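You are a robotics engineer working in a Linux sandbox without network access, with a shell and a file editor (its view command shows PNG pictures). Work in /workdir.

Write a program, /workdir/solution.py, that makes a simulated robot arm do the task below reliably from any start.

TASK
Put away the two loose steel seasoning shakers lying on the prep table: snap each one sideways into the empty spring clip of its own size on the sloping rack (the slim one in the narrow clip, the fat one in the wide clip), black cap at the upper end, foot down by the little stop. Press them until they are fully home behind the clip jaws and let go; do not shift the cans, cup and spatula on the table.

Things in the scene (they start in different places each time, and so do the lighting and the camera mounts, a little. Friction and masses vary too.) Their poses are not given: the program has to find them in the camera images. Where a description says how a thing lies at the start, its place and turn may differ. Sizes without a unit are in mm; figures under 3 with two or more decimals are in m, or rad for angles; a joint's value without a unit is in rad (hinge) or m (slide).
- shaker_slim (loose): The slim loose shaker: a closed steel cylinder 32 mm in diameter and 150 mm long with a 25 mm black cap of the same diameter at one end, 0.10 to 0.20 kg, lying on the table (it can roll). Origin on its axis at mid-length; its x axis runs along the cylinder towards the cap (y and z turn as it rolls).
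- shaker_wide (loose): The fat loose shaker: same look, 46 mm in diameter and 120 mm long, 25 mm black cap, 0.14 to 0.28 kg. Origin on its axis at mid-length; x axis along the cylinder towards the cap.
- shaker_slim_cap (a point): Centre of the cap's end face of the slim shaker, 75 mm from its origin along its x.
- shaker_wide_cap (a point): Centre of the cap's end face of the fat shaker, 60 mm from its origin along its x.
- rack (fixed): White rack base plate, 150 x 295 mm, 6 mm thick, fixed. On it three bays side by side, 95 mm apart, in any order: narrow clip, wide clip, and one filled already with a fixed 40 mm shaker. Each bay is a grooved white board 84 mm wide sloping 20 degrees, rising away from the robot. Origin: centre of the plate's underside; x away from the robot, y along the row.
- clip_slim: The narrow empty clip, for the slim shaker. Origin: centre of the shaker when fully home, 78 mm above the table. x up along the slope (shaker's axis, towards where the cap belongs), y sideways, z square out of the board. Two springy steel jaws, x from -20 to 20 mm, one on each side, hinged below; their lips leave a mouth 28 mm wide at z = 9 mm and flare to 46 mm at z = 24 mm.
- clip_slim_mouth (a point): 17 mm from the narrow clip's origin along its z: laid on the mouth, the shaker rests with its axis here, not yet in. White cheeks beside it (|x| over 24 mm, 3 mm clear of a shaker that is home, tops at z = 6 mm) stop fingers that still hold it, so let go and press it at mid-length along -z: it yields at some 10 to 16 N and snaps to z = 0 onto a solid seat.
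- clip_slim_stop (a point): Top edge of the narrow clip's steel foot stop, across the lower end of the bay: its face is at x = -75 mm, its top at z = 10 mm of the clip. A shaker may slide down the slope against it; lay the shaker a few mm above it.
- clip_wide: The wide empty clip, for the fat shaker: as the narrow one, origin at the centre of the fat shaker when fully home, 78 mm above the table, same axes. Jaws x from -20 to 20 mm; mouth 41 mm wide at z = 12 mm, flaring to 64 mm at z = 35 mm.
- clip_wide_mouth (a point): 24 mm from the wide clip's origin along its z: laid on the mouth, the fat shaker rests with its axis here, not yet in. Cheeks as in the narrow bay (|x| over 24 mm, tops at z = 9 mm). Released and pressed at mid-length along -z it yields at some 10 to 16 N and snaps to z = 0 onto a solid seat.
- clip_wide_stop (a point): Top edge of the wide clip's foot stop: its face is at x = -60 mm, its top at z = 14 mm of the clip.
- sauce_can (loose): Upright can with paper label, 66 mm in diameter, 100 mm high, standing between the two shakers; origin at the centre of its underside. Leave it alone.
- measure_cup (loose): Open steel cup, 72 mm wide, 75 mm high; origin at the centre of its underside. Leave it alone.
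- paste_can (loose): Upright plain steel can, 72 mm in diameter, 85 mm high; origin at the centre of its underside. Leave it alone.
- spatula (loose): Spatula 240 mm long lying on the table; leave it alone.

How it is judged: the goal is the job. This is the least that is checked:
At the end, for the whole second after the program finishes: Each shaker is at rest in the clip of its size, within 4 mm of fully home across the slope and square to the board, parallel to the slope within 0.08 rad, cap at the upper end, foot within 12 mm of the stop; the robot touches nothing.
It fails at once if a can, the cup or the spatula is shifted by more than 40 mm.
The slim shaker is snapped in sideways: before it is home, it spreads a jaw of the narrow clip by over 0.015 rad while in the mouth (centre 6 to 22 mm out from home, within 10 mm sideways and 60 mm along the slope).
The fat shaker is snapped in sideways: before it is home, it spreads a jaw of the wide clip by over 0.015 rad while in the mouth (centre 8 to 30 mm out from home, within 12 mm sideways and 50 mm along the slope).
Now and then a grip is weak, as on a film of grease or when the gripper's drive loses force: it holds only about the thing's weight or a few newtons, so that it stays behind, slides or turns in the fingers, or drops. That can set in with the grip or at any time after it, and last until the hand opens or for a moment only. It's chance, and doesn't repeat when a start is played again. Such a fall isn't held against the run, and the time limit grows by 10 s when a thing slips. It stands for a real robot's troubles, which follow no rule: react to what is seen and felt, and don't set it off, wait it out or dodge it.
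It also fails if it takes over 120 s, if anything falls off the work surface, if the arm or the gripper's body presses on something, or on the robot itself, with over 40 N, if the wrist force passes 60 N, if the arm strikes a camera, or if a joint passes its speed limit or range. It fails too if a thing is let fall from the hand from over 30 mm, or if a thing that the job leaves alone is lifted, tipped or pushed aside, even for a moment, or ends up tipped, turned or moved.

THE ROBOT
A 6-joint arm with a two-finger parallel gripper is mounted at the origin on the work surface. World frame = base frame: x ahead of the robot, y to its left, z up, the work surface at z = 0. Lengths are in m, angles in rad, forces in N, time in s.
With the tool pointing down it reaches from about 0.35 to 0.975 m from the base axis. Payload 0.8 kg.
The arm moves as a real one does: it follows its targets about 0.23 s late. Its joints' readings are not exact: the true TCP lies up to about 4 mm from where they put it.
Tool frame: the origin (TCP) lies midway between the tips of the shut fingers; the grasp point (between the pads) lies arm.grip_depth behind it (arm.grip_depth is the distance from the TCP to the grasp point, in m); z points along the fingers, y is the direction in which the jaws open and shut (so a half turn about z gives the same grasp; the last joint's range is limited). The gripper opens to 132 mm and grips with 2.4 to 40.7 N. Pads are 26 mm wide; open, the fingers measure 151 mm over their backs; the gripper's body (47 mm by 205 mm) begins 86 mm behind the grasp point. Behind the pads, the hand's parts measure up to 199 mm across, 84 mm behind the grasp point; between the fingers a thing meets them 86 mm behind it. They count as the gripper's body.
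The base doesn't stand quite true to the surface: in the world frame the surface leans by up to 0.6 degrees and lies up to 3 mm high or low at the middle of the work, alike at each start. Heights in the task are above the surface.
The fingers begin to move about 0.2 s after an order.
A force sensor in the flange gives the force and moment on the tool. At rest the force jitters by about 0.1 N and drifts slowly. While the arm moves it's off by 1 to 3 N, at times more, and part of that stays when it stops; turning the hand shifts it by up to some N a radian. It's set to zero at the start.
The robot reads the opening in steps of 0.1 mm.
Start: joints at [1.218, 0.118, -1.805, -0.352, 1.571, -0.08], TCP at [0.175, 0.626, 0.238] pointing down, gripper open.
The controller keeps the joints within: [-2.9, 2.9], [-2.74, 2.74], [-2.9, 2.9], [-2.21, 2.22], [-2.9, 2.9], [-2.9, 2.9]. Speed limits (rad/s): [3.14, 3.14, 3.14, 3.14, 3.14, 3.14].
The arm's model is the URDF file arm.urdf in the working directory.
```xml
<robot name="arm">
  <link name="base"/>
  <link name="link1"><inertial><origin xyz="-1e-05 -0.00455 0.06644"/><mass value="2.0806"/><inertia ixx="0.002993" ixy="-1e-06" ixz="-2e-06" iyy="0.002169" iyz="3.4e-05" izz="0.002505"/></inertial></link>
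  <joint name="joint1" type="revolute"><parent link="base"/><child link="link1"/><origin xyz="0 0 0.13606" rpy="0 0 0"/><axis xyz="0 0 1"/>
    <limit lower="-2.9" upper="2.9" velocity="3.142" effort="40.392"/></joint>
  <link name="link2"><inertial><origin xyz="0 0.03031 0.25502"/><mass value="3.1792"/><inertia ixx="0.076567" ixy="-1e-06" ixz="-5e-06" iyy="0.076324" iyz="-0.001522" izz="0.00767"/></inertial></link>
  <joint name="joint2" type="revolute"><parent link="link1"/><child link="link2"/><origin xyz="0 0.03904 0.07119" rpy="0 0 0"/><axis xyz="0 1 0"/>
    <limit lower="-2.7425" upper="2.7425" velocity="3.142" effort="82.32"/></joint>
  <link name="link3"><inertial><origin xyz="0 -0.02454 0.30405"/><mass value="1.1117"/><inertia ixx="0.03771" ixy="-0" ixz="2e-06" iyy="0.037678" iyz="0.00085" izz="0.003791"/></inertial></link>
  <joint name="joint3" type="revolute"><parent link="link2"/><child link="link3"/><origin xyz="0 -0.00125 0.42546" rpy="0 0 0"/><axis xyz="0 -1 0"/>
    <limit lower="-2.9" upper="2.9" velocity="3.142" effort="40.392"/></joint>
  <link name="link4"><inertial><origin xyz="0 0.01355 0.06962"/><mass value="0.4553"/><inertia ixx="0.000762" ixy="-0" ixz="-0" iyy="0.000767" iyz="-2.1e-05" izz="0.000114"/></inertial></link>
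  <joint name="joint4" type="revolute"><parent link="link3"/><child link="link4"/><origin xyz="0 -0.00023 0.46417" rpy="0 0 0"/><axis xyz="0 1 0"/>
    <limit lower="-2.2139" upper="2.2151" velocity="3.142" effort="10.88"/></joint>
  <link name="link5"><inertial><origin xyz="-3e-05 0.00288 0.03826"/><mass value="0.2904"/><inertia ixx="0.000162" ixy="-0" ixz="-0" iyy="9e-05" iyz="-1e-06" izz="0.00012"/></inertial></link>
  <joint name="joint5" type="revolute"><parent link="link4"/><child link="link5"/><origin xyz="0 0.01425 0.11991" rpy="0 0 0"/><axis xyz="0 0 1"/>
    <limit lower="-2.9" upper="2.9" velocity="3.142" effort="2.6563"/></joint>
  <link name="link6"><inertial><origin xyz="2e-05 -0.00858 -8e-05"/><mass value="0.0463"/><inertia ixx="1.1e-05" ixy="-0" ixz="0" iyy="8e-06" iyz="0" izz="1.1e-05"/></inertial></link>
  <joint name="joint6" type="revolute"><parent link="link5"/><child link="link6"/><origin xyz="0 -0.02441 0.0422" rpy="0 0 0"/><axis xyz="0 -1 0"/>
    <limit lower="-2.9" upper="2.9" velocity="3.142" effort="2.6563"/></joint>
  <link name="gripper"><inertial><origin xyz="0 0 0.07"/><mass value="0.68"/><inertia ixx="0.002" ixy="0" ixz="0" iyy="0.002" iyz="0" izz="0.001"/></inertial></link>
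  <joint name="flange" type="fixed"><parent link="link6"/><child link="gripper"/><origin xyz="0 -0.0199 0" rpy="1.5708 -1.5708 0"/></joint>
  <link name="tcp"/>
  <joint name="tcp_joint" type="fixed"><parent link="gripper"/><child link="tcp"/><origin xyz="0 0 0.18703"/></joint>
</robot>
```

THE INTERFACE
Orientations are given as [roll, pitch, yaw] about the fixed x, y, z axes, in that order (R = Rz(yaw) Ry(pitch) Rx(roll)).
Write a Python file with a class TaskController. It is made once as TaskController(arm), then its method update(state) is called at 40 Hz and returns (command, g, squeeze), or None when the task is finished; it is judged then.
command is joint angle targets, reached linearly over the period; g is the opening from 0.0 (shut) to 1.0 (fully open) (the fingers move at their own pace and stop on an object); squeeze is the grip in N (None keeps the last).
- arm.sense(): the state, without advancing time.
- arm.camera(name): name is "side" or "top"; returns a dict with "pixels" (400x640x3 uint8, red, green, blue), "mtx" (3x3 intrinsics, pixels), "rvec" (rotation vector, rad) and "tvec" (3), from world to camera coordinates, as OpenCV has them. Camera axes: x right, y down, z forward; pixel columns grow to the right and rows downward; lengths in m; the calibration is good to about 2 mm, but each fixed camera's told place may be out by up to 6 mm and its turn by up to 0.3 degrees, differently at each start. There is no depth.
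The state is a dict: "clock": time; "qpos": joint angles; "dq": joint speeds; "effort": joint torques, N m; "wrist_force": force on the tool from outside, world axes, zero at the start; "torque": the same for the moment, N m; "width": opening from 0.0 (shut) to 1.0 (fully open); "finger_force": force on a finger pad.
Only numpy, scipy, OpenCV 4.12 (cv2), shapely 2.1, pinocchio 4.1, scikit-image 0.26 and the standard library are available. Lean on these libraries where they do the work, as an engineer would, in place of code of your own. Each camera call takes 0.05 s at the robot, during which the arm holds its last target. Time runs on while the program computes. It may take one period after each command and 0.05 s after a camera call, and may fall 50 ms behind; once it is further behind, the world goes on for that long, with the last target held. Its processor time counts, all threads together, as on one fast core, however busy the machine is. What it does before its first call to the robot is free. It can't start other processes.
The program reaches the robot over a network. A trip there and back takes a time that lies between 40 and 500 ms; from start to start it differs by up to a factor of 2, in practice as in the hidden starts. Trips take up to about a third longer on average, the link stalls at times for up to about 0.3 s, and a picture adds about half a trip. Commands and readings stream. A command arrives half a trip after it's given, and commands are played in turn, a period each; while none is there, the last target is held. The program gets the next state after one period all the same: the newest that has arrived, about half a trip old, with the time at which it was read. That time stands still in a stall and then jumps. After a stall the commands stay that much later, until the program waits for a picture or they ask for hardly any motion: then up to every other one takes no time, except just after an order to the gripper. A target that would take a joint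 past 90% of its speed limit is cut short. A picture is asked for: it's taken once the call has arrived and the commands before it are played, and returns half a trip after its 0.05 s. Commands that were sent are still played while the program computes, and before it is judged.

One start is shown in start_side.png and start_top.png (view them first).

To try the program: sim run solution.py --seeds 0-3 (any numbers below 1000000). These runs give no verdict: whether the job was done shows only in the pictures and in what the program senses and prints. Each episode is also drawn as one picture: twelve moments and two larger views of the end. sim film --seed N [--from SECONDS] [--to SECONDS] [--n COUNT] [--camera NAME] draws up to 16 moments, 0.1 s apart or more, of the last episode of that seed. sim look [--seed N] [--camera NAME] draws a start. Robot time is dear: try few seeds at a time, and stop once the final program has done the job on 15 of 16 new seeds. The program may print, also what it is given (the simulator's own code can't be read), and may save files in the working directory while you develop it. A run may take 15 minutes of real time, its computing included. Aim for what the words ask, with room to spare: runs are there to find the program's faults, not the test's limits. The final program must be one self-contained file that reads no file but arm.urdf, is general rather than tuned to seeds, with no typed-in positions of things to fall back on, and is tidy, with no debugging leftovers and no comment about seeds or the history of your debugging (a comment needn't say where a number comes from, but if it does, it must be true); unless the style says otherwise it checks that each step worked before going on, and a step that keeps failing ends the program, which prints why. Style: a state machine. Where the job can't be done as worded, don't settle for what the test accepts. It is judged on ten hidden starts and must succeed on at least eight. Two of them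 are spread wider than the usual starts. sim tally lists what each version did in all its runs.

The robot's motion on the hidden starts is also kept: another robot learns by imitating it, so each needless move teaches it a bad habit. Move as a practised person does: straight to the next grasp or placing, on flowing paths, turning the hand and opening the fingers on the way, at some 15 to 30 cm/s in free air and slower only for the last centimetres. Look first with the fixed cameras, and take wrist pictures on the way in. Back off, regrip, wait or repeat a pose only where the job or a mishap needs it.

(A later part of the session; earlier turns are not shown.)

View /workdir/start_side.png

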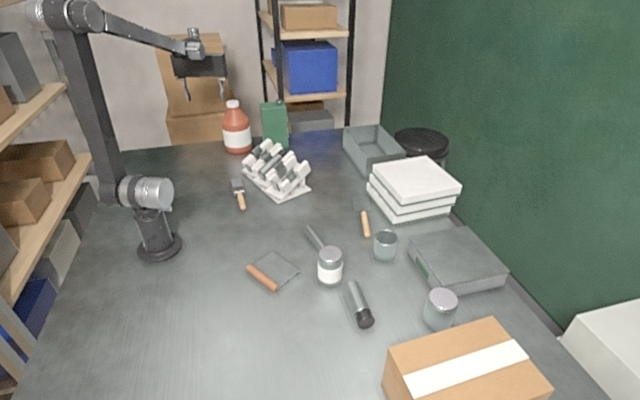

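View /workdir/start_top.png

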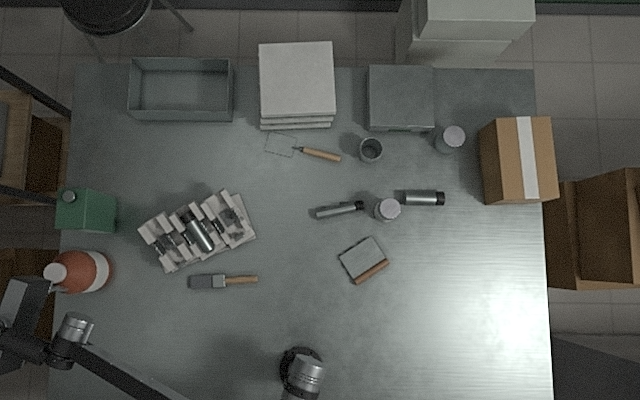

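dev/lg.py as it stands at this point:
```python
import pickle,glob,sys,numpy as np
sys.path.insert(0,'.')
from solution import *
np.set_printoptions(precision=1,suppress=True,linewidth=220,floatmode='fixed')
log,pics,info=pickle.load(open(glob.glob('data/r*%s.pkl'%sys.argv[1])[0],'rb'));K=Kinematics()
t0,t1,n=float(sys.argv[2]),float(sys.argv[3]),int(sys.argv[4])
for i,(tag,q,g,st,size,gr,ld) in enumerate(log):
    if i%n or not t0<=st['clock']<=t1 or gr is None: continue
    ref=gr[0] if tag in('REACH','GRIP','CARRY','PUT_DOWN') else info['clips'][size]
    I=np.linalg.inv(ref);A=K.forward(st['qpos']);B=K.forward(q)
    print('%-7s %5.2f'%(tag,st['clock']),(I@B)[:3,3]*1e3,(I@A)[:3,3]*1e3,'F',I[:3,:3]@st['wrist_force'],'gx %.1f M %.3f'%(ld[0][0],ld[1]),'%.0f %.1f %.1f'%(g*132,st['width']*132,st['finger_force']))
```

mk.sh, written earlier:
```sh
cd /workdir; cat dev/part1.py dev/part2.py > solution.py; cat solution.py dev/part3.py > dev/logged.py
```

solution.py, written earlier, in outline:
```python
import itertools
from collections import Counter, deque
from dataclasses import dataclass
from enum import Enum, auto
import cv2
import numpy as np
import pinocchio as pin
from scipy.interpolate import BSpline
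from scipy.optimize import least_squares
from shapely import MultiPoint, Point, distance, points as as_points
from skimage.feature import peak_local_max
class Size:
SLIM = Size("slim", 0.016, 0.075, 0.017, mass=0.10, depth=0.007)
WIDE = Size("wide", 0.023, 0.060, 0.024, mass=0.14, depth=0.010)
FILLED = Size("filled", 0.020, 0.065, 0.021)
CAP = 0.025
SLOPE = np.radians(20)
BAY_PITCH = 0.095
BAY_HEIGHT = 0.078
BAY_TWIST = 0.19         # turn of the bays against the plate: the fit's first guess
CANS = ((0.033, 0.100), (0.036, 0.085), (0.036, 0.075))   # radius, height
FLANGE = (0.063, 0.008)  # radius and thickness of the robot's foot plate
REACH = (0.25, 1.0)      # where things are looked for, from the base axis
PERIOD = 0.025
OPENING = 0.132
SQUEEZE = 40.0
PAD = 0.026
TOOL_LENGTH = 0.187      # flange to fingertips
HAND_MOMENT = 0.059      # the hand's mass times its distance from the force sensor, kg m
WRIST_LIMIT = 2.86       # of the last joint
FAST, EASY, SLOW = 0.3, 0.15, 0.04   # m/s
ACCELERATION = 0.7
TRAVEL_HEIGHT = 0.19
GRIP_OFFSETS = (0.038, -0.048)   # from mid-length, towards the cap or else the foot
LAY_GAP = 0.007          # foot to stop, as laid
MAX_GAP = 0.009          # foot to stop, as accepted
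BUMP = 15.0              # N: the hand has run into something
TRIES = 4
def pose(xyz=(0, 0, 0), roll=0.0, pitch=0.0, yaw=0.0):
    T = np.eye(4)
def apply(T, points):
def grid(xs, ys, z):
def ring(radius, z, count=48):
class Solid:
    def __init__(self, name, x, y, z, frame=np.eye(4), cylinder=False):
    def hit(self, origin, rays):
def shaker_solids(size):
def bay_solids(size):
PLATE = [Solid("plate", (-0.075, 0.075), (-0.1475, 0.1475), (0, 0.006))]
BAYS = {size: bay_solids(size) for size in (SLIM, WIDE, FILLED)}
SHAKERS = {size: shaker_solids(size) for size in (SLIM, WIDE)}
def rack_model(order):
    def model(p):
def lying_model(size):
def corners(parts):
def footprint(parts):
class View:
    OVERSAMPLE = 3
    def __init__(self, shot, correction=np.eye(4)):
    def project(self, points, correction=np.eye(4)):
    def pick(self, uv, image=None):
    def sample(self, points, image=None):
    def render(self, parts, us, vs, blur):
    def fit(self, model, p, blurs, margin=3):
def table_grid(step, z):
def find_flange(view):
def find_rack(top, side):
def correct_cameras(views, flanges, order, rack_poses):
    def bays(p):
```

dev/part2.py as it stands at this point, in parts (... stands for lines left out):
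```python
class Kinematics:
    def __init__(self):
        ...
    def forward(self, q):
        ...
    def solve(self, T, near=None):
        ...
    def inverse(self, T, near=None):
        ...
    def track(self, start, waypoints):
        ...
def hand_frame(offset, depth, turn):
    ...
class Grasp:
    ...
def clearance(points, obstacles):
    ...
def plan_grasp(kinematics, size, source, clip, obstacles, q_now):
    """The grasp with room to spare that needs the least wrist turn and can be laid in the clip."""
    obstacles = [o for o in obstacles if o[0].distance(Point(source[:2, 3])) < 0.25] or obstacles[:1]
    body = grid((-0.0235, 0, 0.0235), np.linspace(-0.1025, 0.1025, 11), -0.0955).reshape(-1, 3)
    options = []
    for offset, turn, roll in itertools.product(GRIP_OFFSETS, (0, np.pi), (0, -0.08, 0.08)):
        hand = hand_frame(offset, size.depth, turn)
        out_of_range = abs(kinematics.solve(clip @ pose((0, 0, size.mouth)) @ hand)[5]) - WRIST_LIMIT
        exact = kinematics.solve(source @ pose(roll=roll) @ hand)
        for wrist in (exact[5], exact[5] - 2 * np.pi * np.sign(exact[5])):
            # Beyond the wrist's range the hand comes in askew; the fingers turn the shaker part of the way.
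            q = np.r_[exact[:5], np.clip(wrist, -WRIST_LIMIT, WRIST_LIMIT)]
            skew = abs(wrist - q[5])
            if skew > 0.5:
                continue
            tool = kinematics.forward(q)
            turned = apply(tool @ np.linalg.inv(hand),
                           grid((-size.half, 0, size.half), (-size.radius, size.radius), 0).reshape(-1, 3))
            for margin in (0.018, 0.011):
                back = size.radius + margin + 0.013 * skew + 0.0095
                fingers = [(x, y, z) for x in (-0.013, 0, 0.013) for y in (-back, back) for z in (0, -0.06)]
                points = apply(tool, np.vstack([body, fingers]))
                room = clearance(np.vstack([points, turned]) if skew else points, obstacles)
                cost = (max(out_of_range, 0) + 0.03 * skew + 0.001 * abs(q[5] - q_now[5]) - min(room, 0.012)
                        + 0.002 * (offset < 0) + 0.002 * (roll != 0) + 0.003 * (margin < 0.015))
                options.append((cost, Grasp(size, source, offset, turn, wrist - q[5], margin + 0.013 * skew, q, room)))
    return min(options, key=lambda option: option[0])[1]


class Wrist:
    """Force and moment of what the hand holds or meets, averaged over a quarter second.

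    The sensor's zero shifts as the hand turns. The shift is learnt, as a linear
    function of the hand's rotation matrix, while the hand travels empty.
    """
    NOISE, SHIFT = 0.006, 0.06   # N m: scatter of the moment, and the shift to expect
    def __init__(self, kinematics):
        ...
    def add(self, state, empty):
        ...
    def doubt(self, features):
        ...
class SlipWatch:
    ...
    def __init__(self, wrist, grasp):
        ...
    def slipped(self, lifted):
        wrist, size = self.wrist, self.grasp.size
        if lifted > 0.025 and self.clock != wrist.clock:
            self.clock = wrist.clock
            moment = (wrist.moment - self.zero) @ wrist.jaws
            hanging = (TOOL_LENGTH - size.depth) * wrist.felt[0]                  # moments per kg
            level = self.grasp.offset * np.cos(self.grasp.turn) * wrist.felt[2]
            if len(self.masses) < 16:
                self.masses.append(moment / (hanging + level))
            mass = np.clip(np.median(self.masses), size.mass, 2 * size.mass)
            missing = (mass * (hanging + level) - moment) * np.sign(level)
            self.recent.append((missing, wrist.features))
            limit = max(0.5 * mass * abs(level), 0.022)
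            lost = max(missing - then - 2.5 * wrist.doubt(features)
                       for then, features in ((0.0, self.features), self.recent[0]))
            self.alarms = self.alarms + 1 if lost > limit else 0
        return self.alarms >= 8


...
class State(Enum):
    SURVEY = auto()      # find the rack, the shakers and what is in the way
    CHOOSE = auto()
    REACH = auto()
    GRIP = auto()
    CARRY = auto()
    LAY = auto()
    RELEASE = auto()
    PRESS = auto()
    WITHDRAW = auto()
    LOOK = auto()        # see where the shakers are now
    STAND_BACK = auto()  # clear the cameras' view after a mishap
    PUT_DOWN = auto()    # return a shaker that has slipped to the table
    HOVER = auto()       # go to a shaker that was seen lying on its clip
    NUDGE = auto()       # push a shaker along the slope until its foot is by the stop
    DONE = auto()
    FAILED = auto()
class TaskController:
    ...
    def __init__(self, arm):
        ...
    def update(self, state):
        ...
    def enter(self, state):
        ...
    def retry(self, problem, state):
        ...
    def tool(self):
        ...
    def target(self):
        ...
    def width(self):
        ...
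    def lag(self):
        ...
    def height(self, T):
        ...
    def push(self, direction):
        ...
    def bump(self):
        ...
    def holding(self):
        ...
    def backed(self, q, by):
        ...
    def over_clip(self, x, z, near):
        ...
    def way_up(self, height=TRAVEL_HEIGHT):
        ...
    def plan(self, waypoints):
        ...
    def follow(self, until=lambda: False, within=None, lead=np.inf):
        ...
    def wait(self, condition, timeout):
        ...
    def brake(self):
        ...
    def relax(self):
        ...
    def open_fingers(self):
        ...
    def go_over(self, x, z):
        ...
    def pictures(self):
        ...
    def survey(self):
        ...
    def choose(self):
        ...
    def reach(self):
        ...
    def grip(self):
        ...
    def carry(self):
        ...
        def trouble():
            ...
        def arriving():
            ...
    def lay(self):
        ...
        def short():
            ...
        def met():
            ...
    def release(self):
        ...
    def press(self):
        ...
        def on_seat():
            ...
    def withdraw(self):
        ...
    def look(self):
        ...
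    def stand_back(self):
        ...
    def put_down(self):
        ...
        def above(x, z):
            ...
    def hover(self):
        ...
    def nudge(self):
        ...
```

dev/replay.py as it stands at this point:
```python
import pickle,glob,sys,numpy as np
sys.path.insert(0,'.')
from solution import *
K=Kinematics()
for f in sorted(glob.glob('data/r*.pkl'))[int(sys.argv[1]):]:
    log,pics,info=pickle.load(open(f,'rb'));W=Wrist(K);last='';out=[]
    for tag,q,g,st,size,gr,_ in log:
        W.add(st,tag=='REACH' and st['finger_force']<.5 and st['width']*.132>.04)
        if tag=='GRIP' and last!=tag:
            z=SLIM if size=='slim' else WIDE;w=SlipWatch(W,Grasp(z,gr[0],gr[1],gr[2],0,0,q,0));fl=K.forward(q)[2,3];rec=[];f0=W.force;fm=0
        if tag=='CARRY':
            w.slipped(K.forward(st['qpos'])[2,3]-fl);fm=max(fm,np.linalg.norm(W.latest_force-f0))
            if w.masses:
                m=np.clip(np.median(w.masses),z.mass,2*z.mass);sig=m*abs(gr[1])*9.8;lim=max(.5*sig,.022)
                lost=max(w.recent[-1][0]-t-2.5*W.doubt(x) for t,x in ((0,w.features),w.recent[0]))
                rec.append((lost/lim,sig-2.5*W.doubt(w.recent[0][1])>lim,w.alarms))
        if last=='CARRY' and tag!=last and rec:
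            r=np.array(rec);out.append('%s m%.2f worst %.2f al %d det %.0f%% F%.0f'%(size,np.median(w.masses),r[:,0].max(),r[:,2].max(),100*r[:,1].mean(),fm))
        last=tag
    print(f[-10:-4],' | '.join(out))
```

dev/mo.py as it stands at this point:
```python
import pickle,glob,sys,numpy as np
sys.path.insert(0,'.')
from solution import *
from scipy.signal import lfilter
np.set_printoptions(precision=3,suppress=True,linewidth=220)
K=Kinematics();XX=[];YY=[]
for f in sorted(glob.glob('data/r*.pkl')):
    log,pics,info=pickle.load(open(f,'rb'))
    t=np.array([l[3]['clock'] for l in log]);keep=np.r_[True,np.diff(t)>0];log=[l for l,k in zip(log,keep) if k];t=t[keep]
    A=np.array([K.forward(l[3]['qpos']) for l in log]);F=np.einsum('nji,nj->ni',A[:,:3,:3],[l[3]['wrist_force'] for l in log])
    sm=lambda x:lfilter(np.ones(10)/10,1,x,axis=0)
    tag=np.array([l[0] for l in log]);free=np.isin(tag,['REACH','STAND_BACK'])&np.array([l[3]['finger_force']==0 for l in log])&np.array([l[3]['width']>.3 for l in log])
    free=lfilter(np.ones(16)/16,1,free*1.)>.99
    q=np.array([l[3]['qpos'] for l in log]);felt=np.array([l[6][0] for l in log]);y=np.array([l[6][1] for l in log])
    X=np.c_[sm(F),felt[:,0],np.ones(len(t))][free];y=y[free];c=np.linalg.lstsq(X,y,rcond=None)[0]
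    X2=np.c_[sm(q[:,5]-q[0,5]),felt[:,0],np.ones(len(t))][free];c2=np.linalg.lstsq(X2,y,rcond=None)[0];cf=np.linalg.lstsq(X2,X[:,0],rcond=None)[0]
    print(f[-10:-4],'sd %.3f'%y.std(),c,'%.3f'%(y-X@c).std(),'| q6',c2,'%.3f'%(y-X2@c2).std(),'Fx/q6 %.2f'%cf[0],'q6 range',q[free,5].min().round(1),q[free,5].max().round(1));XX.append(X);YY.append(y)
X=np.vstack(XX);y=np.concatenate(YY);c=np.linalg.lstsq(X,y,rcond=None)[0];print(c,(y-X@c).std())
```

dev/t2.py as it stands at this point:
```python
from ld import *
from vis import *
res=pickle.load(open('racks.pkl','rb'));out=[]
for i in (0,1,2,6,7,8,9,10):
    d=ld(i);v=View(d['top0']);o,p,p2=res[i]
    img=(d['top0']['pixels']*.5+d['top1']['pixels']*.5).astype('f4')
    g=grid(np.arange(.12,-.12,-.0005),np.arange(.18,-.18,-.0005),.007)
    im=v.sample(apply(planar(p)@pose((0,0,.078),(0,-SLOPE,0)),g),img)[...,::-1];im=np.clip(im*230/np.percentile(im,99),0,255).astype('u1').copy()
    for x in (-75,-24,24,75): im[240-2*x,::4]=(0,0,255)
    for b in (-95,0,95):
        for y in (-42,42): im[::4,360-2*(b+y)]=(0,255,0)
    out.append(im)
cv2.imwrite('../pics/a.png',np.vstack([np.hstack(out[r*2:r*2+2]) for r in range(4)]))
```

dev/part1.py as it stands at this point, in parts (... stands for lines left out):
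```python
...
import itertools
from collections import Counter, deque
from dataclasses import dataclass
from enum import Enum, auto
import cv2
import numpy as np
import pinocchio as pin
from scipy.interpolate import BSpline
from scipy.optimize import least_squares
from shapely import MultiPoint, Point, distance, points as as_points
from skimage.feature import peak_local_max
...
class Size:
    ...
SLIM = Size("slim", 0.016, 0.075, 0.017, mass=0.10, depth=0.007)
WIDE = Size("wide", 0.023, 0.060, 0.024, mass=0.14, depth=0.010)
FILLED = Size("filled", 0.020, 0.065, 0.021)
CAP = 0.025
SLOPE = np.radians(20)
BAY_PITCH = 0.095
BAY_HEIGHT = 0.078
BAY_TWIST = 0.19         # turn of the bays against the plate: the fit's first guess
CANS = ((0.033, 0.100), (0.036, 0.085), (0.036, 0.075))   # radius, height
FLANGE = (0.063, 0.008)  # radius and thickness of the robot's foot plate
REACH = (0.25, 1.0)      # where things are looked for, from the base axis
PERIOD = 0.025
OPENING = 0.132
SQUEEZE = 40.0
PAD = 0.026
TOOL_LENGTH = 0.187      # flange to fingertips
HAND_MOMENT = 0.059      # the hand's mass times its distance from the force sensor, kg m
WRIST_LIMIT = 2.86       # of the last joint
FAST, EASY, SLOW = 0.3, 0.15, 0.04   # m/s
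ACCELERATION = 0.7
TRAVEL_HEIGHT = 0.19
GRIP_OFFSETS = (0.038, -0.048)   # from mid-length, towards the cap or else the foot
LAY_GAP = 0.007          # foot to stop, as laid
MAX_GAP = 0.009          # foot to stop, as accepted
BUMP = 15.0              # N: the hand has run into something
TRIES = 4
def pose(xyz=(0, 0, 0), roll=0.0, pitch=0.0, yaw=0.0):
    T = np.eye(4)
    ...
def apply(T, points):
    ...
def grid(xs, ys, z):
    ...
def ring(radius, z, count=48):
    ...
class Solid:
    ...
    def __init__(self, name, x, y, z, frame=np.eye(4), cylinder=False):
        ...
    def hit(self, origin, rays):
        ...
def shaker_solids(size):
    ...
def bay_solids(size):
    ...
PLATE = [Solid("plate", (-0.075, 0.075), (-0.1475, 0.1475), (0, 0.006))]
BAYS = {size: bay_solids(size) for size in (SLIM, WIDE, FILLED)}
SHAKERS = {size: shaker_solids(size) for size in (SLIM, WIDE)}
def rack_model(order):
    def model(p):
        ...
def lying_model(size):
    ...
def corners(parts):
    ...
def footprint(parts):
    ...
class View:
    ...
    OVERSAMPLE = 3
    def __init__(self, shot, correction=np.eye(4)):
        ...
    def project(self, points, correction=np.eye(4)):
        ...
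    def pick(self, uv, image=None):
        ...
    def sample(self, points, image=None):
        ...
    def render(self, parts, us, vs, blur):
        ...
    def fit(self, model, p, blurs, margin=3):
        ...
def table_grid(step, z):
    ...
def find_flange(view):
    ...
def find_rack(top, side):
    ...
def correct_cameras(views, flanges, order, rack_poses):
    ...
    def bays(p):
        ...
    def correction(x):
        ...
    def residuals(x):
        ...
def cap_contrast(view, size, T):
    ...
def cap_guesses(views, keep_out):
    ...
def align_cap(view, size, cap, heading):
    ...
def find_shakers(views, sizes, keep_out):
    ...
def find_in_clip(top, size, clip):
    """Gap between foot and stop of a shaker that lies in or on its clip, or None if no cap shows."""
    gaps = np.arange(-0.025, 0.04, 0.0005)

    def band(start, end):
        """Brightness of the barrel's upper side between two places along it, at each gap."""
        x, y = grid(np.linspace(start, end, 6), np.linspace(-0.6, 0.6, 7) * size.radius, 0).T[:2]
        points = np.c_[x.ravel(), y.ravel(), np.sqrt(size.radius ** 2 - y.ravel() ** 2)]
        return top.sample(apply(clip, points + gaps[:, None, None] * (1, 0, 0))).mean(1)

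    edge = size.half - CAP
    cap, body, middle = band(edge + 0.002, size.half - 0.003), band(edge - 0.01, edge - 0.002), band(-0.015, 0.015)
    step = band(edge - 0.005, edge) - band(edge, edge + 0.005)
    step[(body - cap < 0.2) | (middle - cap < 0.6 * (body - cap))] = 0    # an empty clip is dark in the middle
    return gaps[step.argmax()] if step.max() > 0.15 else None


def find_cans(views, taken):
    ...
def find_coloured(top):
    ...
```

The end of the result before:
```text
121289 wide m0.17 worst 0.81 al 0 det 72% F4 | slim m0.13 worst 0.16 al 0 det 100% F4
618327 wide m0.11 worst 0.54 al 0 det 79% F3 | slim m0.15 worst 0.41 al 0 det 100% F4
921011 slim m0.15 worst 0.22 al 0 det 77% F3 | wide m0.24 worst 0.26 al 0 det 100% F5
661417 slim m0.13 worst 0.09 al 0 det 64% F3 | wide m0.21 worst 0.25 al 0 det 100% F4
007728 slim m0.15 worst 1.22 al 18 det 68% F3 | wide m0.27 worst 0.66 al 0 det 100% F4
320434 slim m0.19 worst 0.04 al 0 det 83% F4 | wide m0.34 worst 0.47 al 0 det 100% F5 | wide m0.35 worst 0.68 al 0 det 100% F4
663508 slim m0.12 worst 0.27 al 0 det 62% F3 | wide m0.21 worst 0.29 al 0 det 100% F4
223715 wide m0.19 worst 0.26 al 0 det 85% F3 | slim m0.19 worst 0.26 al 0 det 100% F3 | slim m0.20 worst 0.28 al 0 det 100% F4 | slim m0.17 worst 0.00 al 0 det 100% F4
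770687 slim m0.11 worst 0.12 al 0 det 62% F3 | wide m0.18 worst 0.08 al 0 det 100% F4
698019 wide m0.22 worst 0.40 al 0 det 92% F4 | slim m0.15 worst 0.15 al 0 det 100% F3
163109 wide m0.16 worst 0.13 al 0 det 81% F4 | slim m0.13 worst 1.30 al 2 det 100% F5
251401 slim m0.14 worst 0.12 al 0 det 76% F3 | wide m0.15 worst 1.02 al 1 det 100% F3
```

```bash
cd /workdir; sed -i 's/NOISE, SHIFT = 0.006, 0.06 /NOISE, SHIFT = 0.008, 0.1 /; s/limit = max(0.5 \* mass \* abs(level), 0.022)/limit = max(0.55 * mass * abs(level), 0.024)/' dev/part2.py; sed -i 's/max(.5\*sig,.022)/max(.55*sig,.024)/' dev/replay.py; sh dev/mk.sh; python dev/replay.py 0
cat > dev/inj.py <<'E'
_L=TaskController
class TaskController(_L):
    """Test only: weakens the grip once, MODE=(delay after CARRY begins, duration, squeeze, hide the finger force)."""
    n=0;done=False;on=False
    def inject(s,r):
        if s.state is State.CARRY or s.n: s.n+=1
        t=s.n*PERIOD
        if s.n and s.opening>0: s.done=True
        s.on=not s.done and MODE[0]<t<MODE[0]+MODE[1]
        s.hide=MODE[3] and not s.done and MODE[0]<t<MODE[0]+MODE[1]+1
        return (r[0],r[1],MODE[2]) if s.on else r
    def update(s,st):
        if getattr(s,'hide',0) and st['finger_force']>0: st=dict(st,finger_force=40.)
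        return super().update(st)
E
mk(){ (cat dev/logged.py; echo "MODE=$2"; cat dev/inj.py) > dev/inj_$1.py; }; mk a "(1.0,99,2.4,True)"; sim run dev/inj_a.py --seeds 11-13 | grep -v drawn
```

```text
121289 wide m0.17 worst 0.66 al 0 det 55% F4 | slim m0.13 worst 0.05 al 0 det 100% F4
618327 wide m0.11 worst 0.43 al 0 det 62% F3 | slim m0.15 worst 0.31 al 0 det 100% F4
921011 slim m0.15 worst 0.17 al 0 det 65% F3 | wide m0.24 worst 0.19 al 0 det 100% F5
661417 slim m0.13 worst 0.08 al 0 det 52% F4 | wide m0.21 worst 0.14 al 0 det 100% F4
007728 slim m0.15 worst 0.59 al 0 det 53% F3 | wide m0.27 worst 0.58 al 0 det 100% F4
320434 slim m0.19 worst 0.03 al 0 det 65% F4 | wide m0.34 worst 0.39 al 0 det 100% F5 | wide m0.35 worst 0.59 al 0 det 100% F4
663508 slim m0.12 worst 0.21 al 0 det 51% F3 | wide m0.21 worst 0.16 al 0 det 100% F4
223715 wide m0.19 worst 0.22 al 0 det 50% F3 | slim m0.19 worst 0.23 al 0 det 100% F3 | slim m0.20 worst 0.25 al 0 det 100% F4 | slim m0.17 worst 0.00 al 0 det 100% F4
770687 slim m0.11 worst 0.10 al 0 det 53% F3 | wide m0.18 worst 0.07 al 0 det 100% F4
698019 wide m0.22 worst 0.30 al 0 det 75% F4 | slim m0.15 worst 0.07 al 0 det 100% F3
163109 wide m0.16 worst 0.10 al 0 det 68% F4 | slim m0.13 worst 0.98 al 0 det 100% F5
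251401 slim m0.14 worst 0.07 al 0 det 65% F3 | wide m0.15 worst 0.85 al 0 det 100% F3
seed 11: ran (63.26 s, 1.93 s of it while the program computed)
  peaks (forces smoothed over 0.04 s; joint_speed as a share of its limit): {'wrist_N': 18.64, 'joint_speed': 0.6}
  printed:
    9.3 s: the wide shaker slipped
    27.6 s: the slim shaker was not felt to go home
    Both shakers are home; feet from the stops: slim -1 mm, wide -2 mm
    1799215452512373952 CHOOSE@0.0 REACH@2.0 GRIP@6.8 [wide off38 m18 clr109 q6 2.35] CARRY@7.5 PUT_DOWN@9.3 STAND_BACK@14.6 LOOK@17.4 LOOK@18.6 LOOK@19.7 CHOOSE@20.8 HOVER@20.9 PRESS@24.4 STAND_BACK@27.6 LOOK@30.2 LOOK@31.4 CHOOSE@32.7 REACH@32.7 GRIP@37.5 [wide off38 m18 clr90 q6 2.26] CARRY@38.3 LAY@40.7 [w 45.4 sk 0.00] RELEASE@41.9 PRESS@43.4 CHOOSE@45.5 [seat 1.0] REACH@45.6 GRIP@50.1 [slim off38 m18 clr12 q6 2.41] CARRY@50.8 LAY@54.8 [w 31.3 sk 0.00] RELEASE@56.1 PRESS@57.6 CHOOSE@59.3 [seat 0.8] WITHDRAW@59.3 LOOK@60.6 CHOOSE@61.6 DONE@61.6
    {'CHOOSE': 11, 'REACH': 20, 'CARRY': 7, 'PUT_DOWN': 8, 'PRESS': 11, 'WITHDRAW': 21}
seed 12: ran (44.78 s, 1.56 s of it while the program computed)
  peaks (forces smoothed over 0.04 s; joint_speed as a share of its limit): {'wrist_N': 15.86, 'joint_speed': 0.62}
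  printed:
    8.2 s: the slim shaker slipped
    Both shakers are home; feet from the stops: slim -1 mm, wide 0 mm
    1799215452579379012 CHOOSE@0.0 REACH@1.7 GRIP@5.9 [slim off38 m18 clr83 q6 -1.95] CARRY@6.5 PUT_DOWN@8.2 STAND_BACK@13.7 LOOK@16.4 LOOK@17.4 CHOOSE@18.5 REACH@18.5 GRIP@21.7 [slim off38 m18 clr86 q6 -1.95] CARRY@22.3 LAY@24.4 [w 31.3 sk 0.00] RELEASE@25.5 PRESS@26.9 CHOOSE@28.5 [seat -1.1] REACH@28.5 GRIP@32.4 [wide off38 m18 clr16 q6 0.18] CARRY@33.0 LAY@36.7 [w 45.4 sk 0.00] RELEASE@37.9 PRESS@39.3 CHOOSE@41.3 [seat -0.2] WITHDRAW@41.3 LOOK@42.5 CHOOSE@43.2 DONE@43.2
    {'CHOOSE': 8, 'REACH': 21, 'PUT_DOWN': 6, 'PRESS': 11, 'WITHDRAW': 17}
seed 13: ran (47.82 s, 2.7 s of it while the program computed)
  peaks (forces smoothed over 0.04 s; joint_speed as a share of its limit): {'wrist_N': 15.52, 'joint_speed': 0.52}
  printed:
    9.6 s: the wide shaker slipped
    Both shakers are home; feet from the stops: slim 0 mm, wide 0 mm
    1799215452550450731 CHOOSE@0.0 REACH@2.1 GRIP@7.2 [wide off38 m18 clr50 q6 0.28] CARRY@7.9 PUT_DOWN@9.6 STAND_BACK@14.5 LOOK@17.2 LOOK@18.3 LOOK@19.6 CHOOSE@21.0 REACH@21.0 GRIP@24.4 [wide off38 m18 clr57 q6 0.35] CARRY@25.1 LAY@27.8 [w 46.3 sk 0.00] RELEASE@28.9 PRESS@30.4 CHOOSE@32.3 [seat -0.3] REACH@32.3 GRIP@36.4 [slim off38 m18 clr181 q6 -2.50] CARRY@37.1 LAY@40.1 [w 31.3 sk 0.00] RELEASE@41.2 PRESS@42.6 CHOOSE@44.2 [seat -0.2] WITHDRAW@44.2 LOOK@45.4 CHOOSE@46.2 DONE@46.2
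    {'CHOOSE': 7, 'REACH': 14, 'CARRY': 7, 'PUT_DOWN': 8, 'PRESS': 8, 'WITHDRAW': 21}
3 run
```

```bash
cd /workdir; sim film --seed 11 --from 8 --to 15.5 --n 16 --camera side; cat > dev/t7.py <<'E'
import pickle,glob,sys,numpy as np
sys.path.insert(0,'.')
from solution import *
rows=[]
for f in sorted(glob.glob('data/r*.pkl')):
    log,pics,info=pickle.load(open(f,'rb'))
    for k in (0,-1):
      v=View(pics[k][2][0],info['C'][0])
      for z in (SLIM,WIDE):
        x,y=grid(np.arange(.11,-.09,-.001),np.arange(.03,-.03,-.001),0).transpose(2,0,1)[:2]
        im=v.sample(apply(info['clips'][z.name],np.dstack([x,y,0*x+z.radius*.8])),v.rgb)[...,::-1];im=cv2.resize(np.clip(im*1.4,0,255).astype('u1'),None,fx=1.3,fy=1.5)
        g=find_in_clip(v,z,info['clips'][z.name]);cv2.putText(im,'-' if g is None else '%.0f'%(g*1e3),(2,14),0,.5,(0,0,255),2);rows.append(im)
rows+=[0*rows[0]]*(-len(rows)%24)
cv2.imwrite('pics/a.png',np.vstack([np.hstack(rows[i:i+24]) for i in range(0,len(rows),24)]))
E
python dev/t7.py
```

View /workdir/pics/a.png

View /workdir/pics/part_0_11.png

```text
picture: /workdir/pics/part_1_11.png
```

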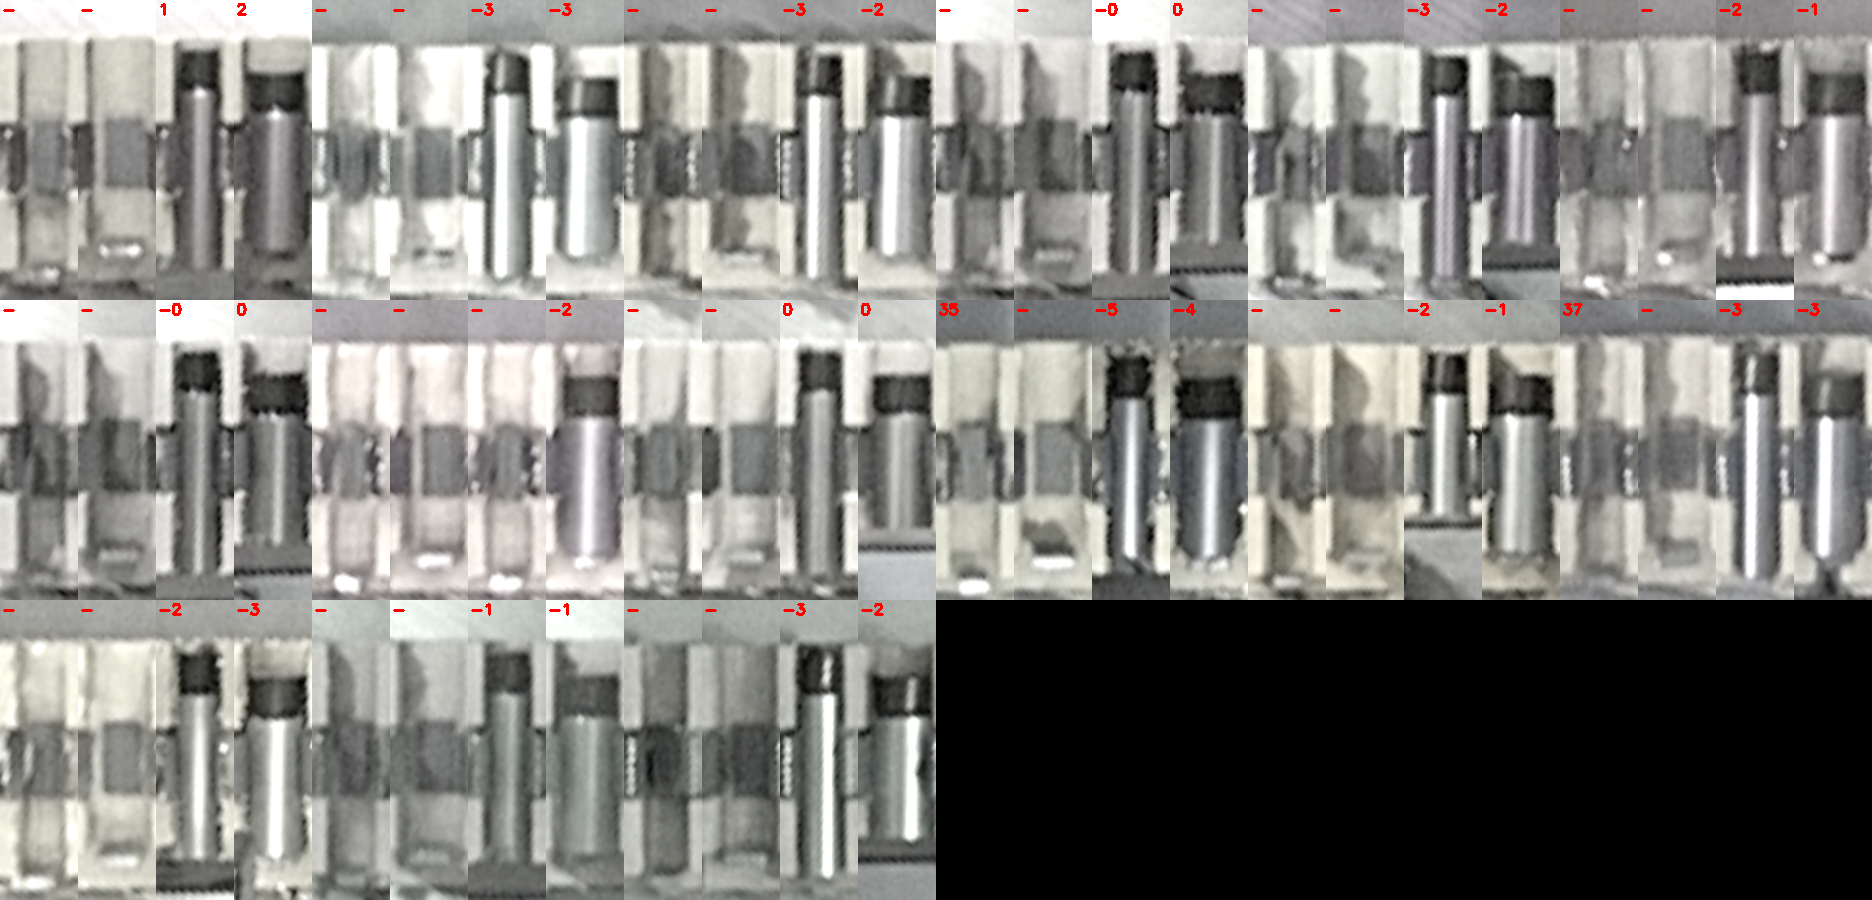

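```text
The path /workdir/pics/part_0_11.png does not exist. Please provide a valid path.
```

View /workdir/pics/part_1_11.png

```bash
cd /workdir; sed -i 's/gaps = np.arange(-0.025, 0.04, 0.0005)/gaps = np.arange(-0.025, 0.026, 0.0005)/' dev/part1.py; sh dev/mk.sh; python dev/lg.py 373952 8.2 15 8
mk(){ (cat dev/logged.py; echo "MODE=$2"; cat dev/inj.py) > dev/inj_$1.py; }; mk b "(1.3,0.5,2.4,True)"; sim run dev/inj_b.py --seeds 14-15 | grep -v drawn;  mk c "(2.2,99,2.4,True)"; sim run dev/inj_c.py --seeds 16-18 | grep -v drawn
```

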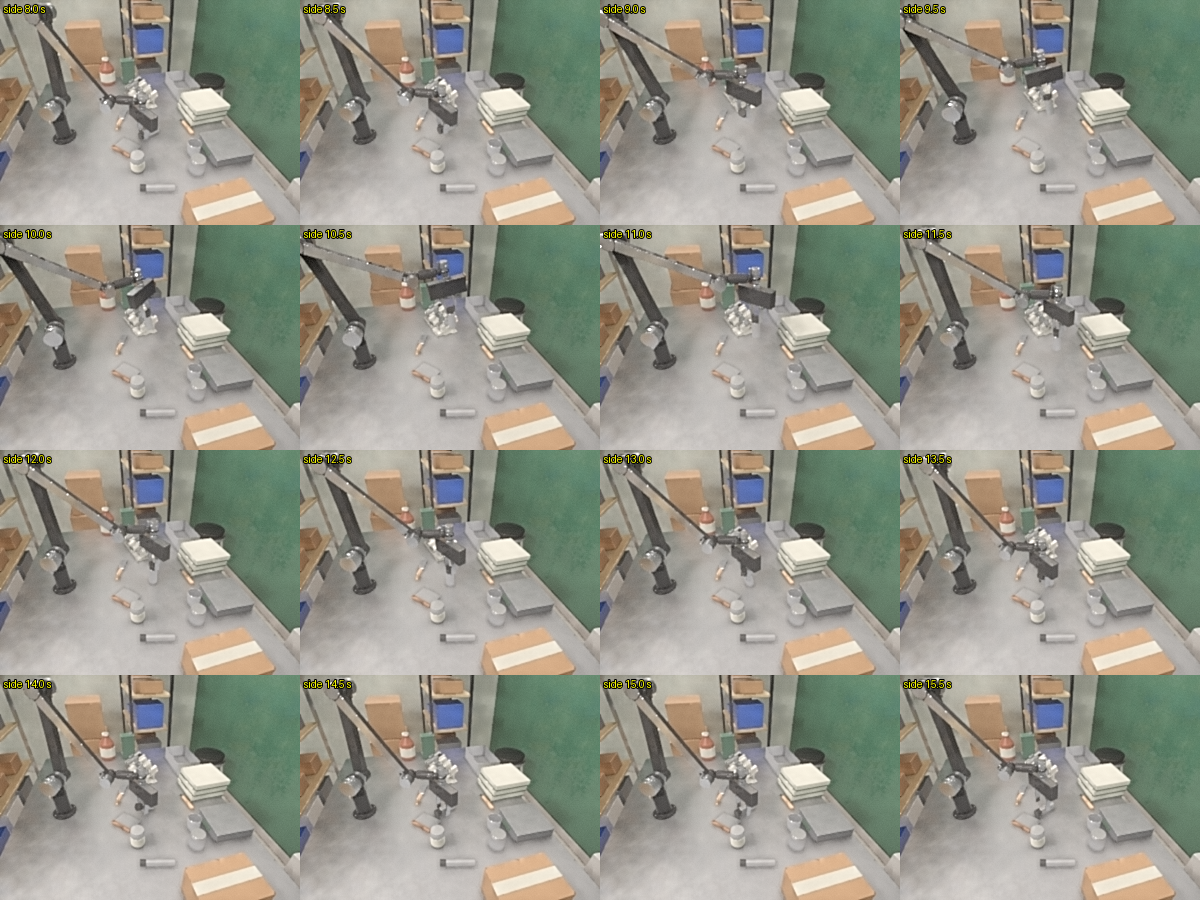

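```text
CARRY    8.34 [ 29.8   1.7 123.4] [41.9 -5.5  6.1] F [-2.6 -1.5 -2.1] gx 0.0 M 0.045 0 45.4 39.6
CARRY    8.57 [ -1.8 -22.5 154.5] [40.0 -3.6 39.4] F [-3.0 -0.8 -2.0] gx -0.1 M 0.050 0 45.4 40.0
CARRY    8.76 [-38.6 -54.3 167.4] [38.8 -2.3 73.8] F [-2.7 -1.6 -1.9] gx -0.1 M 0.050 0 45.4 40.0
CARRY    8.97 [-74.0 -91.5 173.7] [ 26.0  -8.0 116.1] F [-2.5 -1.3 -1.4] gx 0.4 M 0.018 0 45.9 40.0
CARRY    9.16 [-104.6 -131.5  176.9] [  1.8 -29.2 139.1] F [-0.5 -0.6 -2.1] gx 0.2 M 0.018 0 45.9 40.0
PUT_DOWN  9.37 [-109.6 -139.7  179.3] [-36.3 -63.5 155.6] F [-0.5 -3.4 -2.4] gx 0.5 M 0.044 0 45.7 40.0
PUT_DOWN  9.56 [-104.9 -141.0  203.3] [ -70.2 -100.6  163.5] F [-0.2 -2.6 -2.3] gx 0.2 M -0.030 0 45.7 40.0
PUT_DOWN  9.75 [ -97.7 -118.4  224.7] [ -96.2 -138.4  166.7] F [-0.8 -5.8 -1.9] gx -0.9 M -0.032 0 45.7 40.0
PUT_DOWN  9.97 [-90.6 -86.1 230.6] [-101.0 -148.1  172.6] F [ 0.7 -3.9 -2.5] gx -1.4 M -0.073 0 45.7 40.0
PUT_DOWN 10.18 [-81.5 -53.3 233.0] [-102.0 -142.0  203.2] F [ 0.1 -3.9 -0.6] gx -1.3 M -0.045 0 45.7 40.0
PUT_DOWN 10.38 [-71.5 -21.1 224.0] [ -94.7 -118.0  217.1] F [ 0.2 -4.7 -2.4] gx -1.1 M -0.046 0 45.7 40.0
PUT_DOWN 10.56 [-65.5   2.3 186.4] [-88.8 -90.4 225.7] F [-2.4 -3.6 -1.4] gx -0.2 M -0.010 0 45.7 40.0
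PUT_DOWN 10.77 [-64.3   3.9 149.1] [-80.2 -57.5 227.1] F [-1.7 -3.2 -2.0] gx 0.1 M 0.001 0 45.7 40.0
PUT_DOWN 10.97 [-58.7   3.1 122.1] [-71.8 -25.6 213.9] F [-4.1 -2.3 -0.1] gx 0.3 M 0.008 0 45.7 40.0
PUT_DOWN 11.17 [-49.8   2.2 103.0] [-66.6   2.3 186.6] F [-2.9 -0.7 -0.1] gx 0.3 M 0.008 0 45.7 40.0
PUT_DOWN 11.38 [-38.9   1.7  89.8] [-64.9   1.6 149.7] F [-2.7 -1.7 -0.9] gx 0.0 M -0.011 0 45.7 40.0
PUT_DOWN 11.55 [-26.3   1.5  81.0] [-61.7  -0.3 127.1] F [-2.7 -2.1 -1.7] gx -0.0 M -0.004 0 45.7 40.0
PUT_DOWN 11.77 [-13.2   1.4  73.8] [-51.1  -0.1 104.8] F [-3.8 -1.7 -1.1] gx -0.0 M -0.007 0 45.7 40.0
PUT_DOWN 11.96 [-0.8  1.2 65.3] [-38.9   1.3  90.9] F [-2.6 -1.6 -0.8] gx 0.0 M -0.006 0 45.7 40.0
PUT_DOWN 12.17 [10.5  1.0 55.5] [-24.2   1.1  77.8] F [-2.9 -2.2 -1.4] gx -0.0 M -0.004 0 45.7 40.0
PUT_DOWN 12.37 [20.4  0.8 44.2] [-14.8   2.1  74.2] F [-3.6 -1.6  2.1] gx 0.1 M -0.024 0 45.7 40.0
PUT_DOWN 12.57 [28.2  0.8 31.5] [-5.7  2.7 69.8] F [-3.5 -1.7  5.1] gx -0.0 M -0.185 0 45.9 40.0
PUT_DOWN 12.77 [33.5  0.6 18.5] [ 7.6  2.3 58.6] F [-3.9 -1.7  4.9] gx 0.2 M -0.184 0 45.9 40.0
PUT_DOWN 12.97 [36.4  0.4  6.4] [17.8  2.6 48.1] F [-3.5 -2.0  5.2] gx 0.2 M -0.128 0 45.9 40.0
PUT_DOWN 13.17 [37.7  0.2 -3.8] [26.3  3.6 35.4] F [-2.8 -1.7  6.1] gx 0.1 M -0.060 0 45.7 40.0
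PUT_DOWN 13.38 [38.0 -0.0 -9.0] [34.9  5.3 20.9] F [-1.9 -1.6  4.9] gx 0.0 M 0.054 0 45.0 40.0
PUT_DOWN 13.57 [38.0 -0.0 -9.0] [42.2  3.4  3.7] F [-2.4 -0.2 -0.9] gx -0.1 M 0.130 0 43.3 40.0
PUT_DOWN 13.77 [38.0 -0.0 -9.0] [39.3  0.6 -4.9] F [-3.1 -1.9 -0.4] gx 0.1 M 0.044 0 43.4 40.0
PUT_DOWN 13.97 [38.0 -0.0 -9.0] [39.0  0.5 -8.5] F [-3.3 -1.3 -0.8] gx -0.0 M 0.010 82 44.3 2.4
PUT_DOWN 14.18 [38.0 -0.0 -9.0] [37.9  0.3 -8.6] F [-2.9 -1.6 -0.7] gx -0.0 M 0.016 82 42.4 39.5
PUT_DOWN 14.38 [38.0 -0.0 -9.0] [37.5  0.3 -8.5] F [-2.3 -1.7 -0.1] gx 0.0 M 0.005 82 49.1 0.0
STAND_BACK 14.57 [-207.8 -273.6    8.3] [-207.2 -273.9    8.0] F [ 2.8  1.3 -0.7] gx 0.0 M -0.004 82 79.7 0.0
STAND_BACK 14.78 [-201.0 -274.6   23.8] [-206.9 -274.2    8.2] F [ 3.0  1.6 -0.7] gx 0.1 M -0.001 82 82.0 0.0
STAND_BACK 14.97 [-188.7 -276.3   52.8] [-207.3 -273.8    8.0] F [ 3.2  1.5 -0.9] gx -0.0 M -0.003 82 82.0 0.0
seed 14: stopped at 9.96 s: joint 5 passed its speed limit (9.96 s, 0.83 s of it while the program computed)
  peaks (forces smoothed over 0.04 s; joint_speed as a share of its limit): {'wrist_N': 15.08, 'joint_speed': 1.1}
  printed:
    9.6 s: the slim shaker slipped
seed 15: ran (19.62 s, 2.94 s of it while the program computed)
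  peaks (forces smoothed over 0.04 s; joint_speed as a share of its limit): {'wrist_N': 23.73, 'joint_speed': 0.92}
  printed:
    8.7 s: the wide shaker slipped
    14.0 s: the wide shaker is not to be seen
    15.2 s: the wide shaker is not to be seen
    16.7 s: the wide shaker is not to be seen
    Giving up: the wide shaker is not to be seen, 4 times.
    1799215566397257680 CHOOSE@0.0 REACH@1.8 GRIP@5.8 [wide off38 m18 clr55 q6 0.06] CARRY@6.4 PUT_DOWN@8.7 STAND_BACK@10.5 LOOK@12.7 STAND_BACK@14.0 LOOK@14.0 STAND_BACK@15.2 LOOK@15.3 STAND_BACK@16.7 LOOK@16.7 FAILED@18.1
    {'PUT_DOWN': 27, 'STAND_BACK': 15}
2 run
seed 16: ran (30.07 s, 1.56 s of it while the program computed)
  peaks (forces smoothed over 0.04 s; joint_speed as a share of its limit): {'wrist_N': 17.21, 'joint_speed': 0.37}
  printed:
    Both shakers are home; feet from the stops: slim -1 mm, wide 1 mm
    1799215593093796944 CHOOSE@0.0 REACH@2.2 GRIP@6.4 [wide off38 m18 clr37 q6 -1.06] CARRY@7.1 LAY@9.2 [w 45.4 sk 0.00] RELEASE@10.4 PRESS@11.9 CHOOSE@13.8 [seat -0.3] REACH@13.8 GRIP@18.6 [slim off38 m18 clr47 q6 2.08] CARRY@19.3 LAY@22.5 [w 31.3 sk 0.00] RELEASE@23.6 PRESS@25.0 CHOOSE@26.5 [seat -0.5] WITHDRAW@26.6 LOOK@27.7 CHOOSE@28.5 DONE@28.5
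    {'CHOOSE': 9, 'REACH': 20, 'GRIP': 6, 'CARRY': 8, 'LAY': 6, 'PRESS': 10, 'WITHDRAW': 18}
seed 17: ran (32.89 s, 2.14 s of it while the program computed)
  peaks (forces smoothed over 0.04 s; joint_speed as a share of its limit): {'wrist_N': 10.56, 'joint_speed': 0.43}
  printed:
    11.4 s: the slim shaker slipped out over its clip
    15.2 s: the slim shaker is not to be seen
    17.4 s: the slim shaker is not to be seen
    25.9 s: the slim shaker was not felt to go home
    29.9 s: the slim shaker is not to be seen
    Giving up: the slim shaker is not to be seen, 4 times.
    1799215593160467837 CHOOSE@0.0 REACH@1.6 GRIP@6.7 [slim off38 m18 clr15 q6 1.60] CARRY@7.4 LAY@10.2 [w 33.6 sk 0.00] STAND_BACK@11.4 LOOK@13.8 STAND_BACK@15.2 LOOK@16.1 STAND_BACK@17.4 LOOK@17.4 CHOOSE@18.5 HOVER@18.6 PRESS@22.6 STAND_BACK@25.9 LOOK@28.6 STAND_BACK@29.9 LOOK@29.9 FAILED@31.3
    {'REACH': 6, 'CARRY': 6, 'LAY': 12}
seed 18: ran (28.37 s, 1.14 s of it while the program computed)
  peaks (forces smoothed over 0.04 s; joint_speed as a share of its limit): {'wrist_N': 16.21, 'joint_speed': 0.65}
  printed:
    Both shakers are home; feet from the stops: slim -1 mm, wide 1 mm
    1799215592918758826 CHOOSE@0.0 REACH@1.8 GRIP@6.4 [slim off38 m18 clr58 q6 -1.60] CARRY@7.1 LAY@9.0 [w 31.3 sk 0.00] RELEASE@10.0 PRESS@11.4 CHOOSE@13.0 [seat -0.7] REACH@13.1 GRIP@16.6 [wide off38 m18 clr32 q6 2.71] CARRY@17.3 LAY@20.4 [w 45.4 sk 0.00] RELEASE@21.5 PRESS@23.0 CHOOSE@24.8 [seat -0.4] WITHDRAW@24.9 LOOK@26.0 CHOOSE@26.8 DONE@26.8
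    {'CHOOSE': 8, 'REACH': 21, 'CARRY': 8, 'PRESS': 8, 'WITHDRAW': 15}
3 run
```

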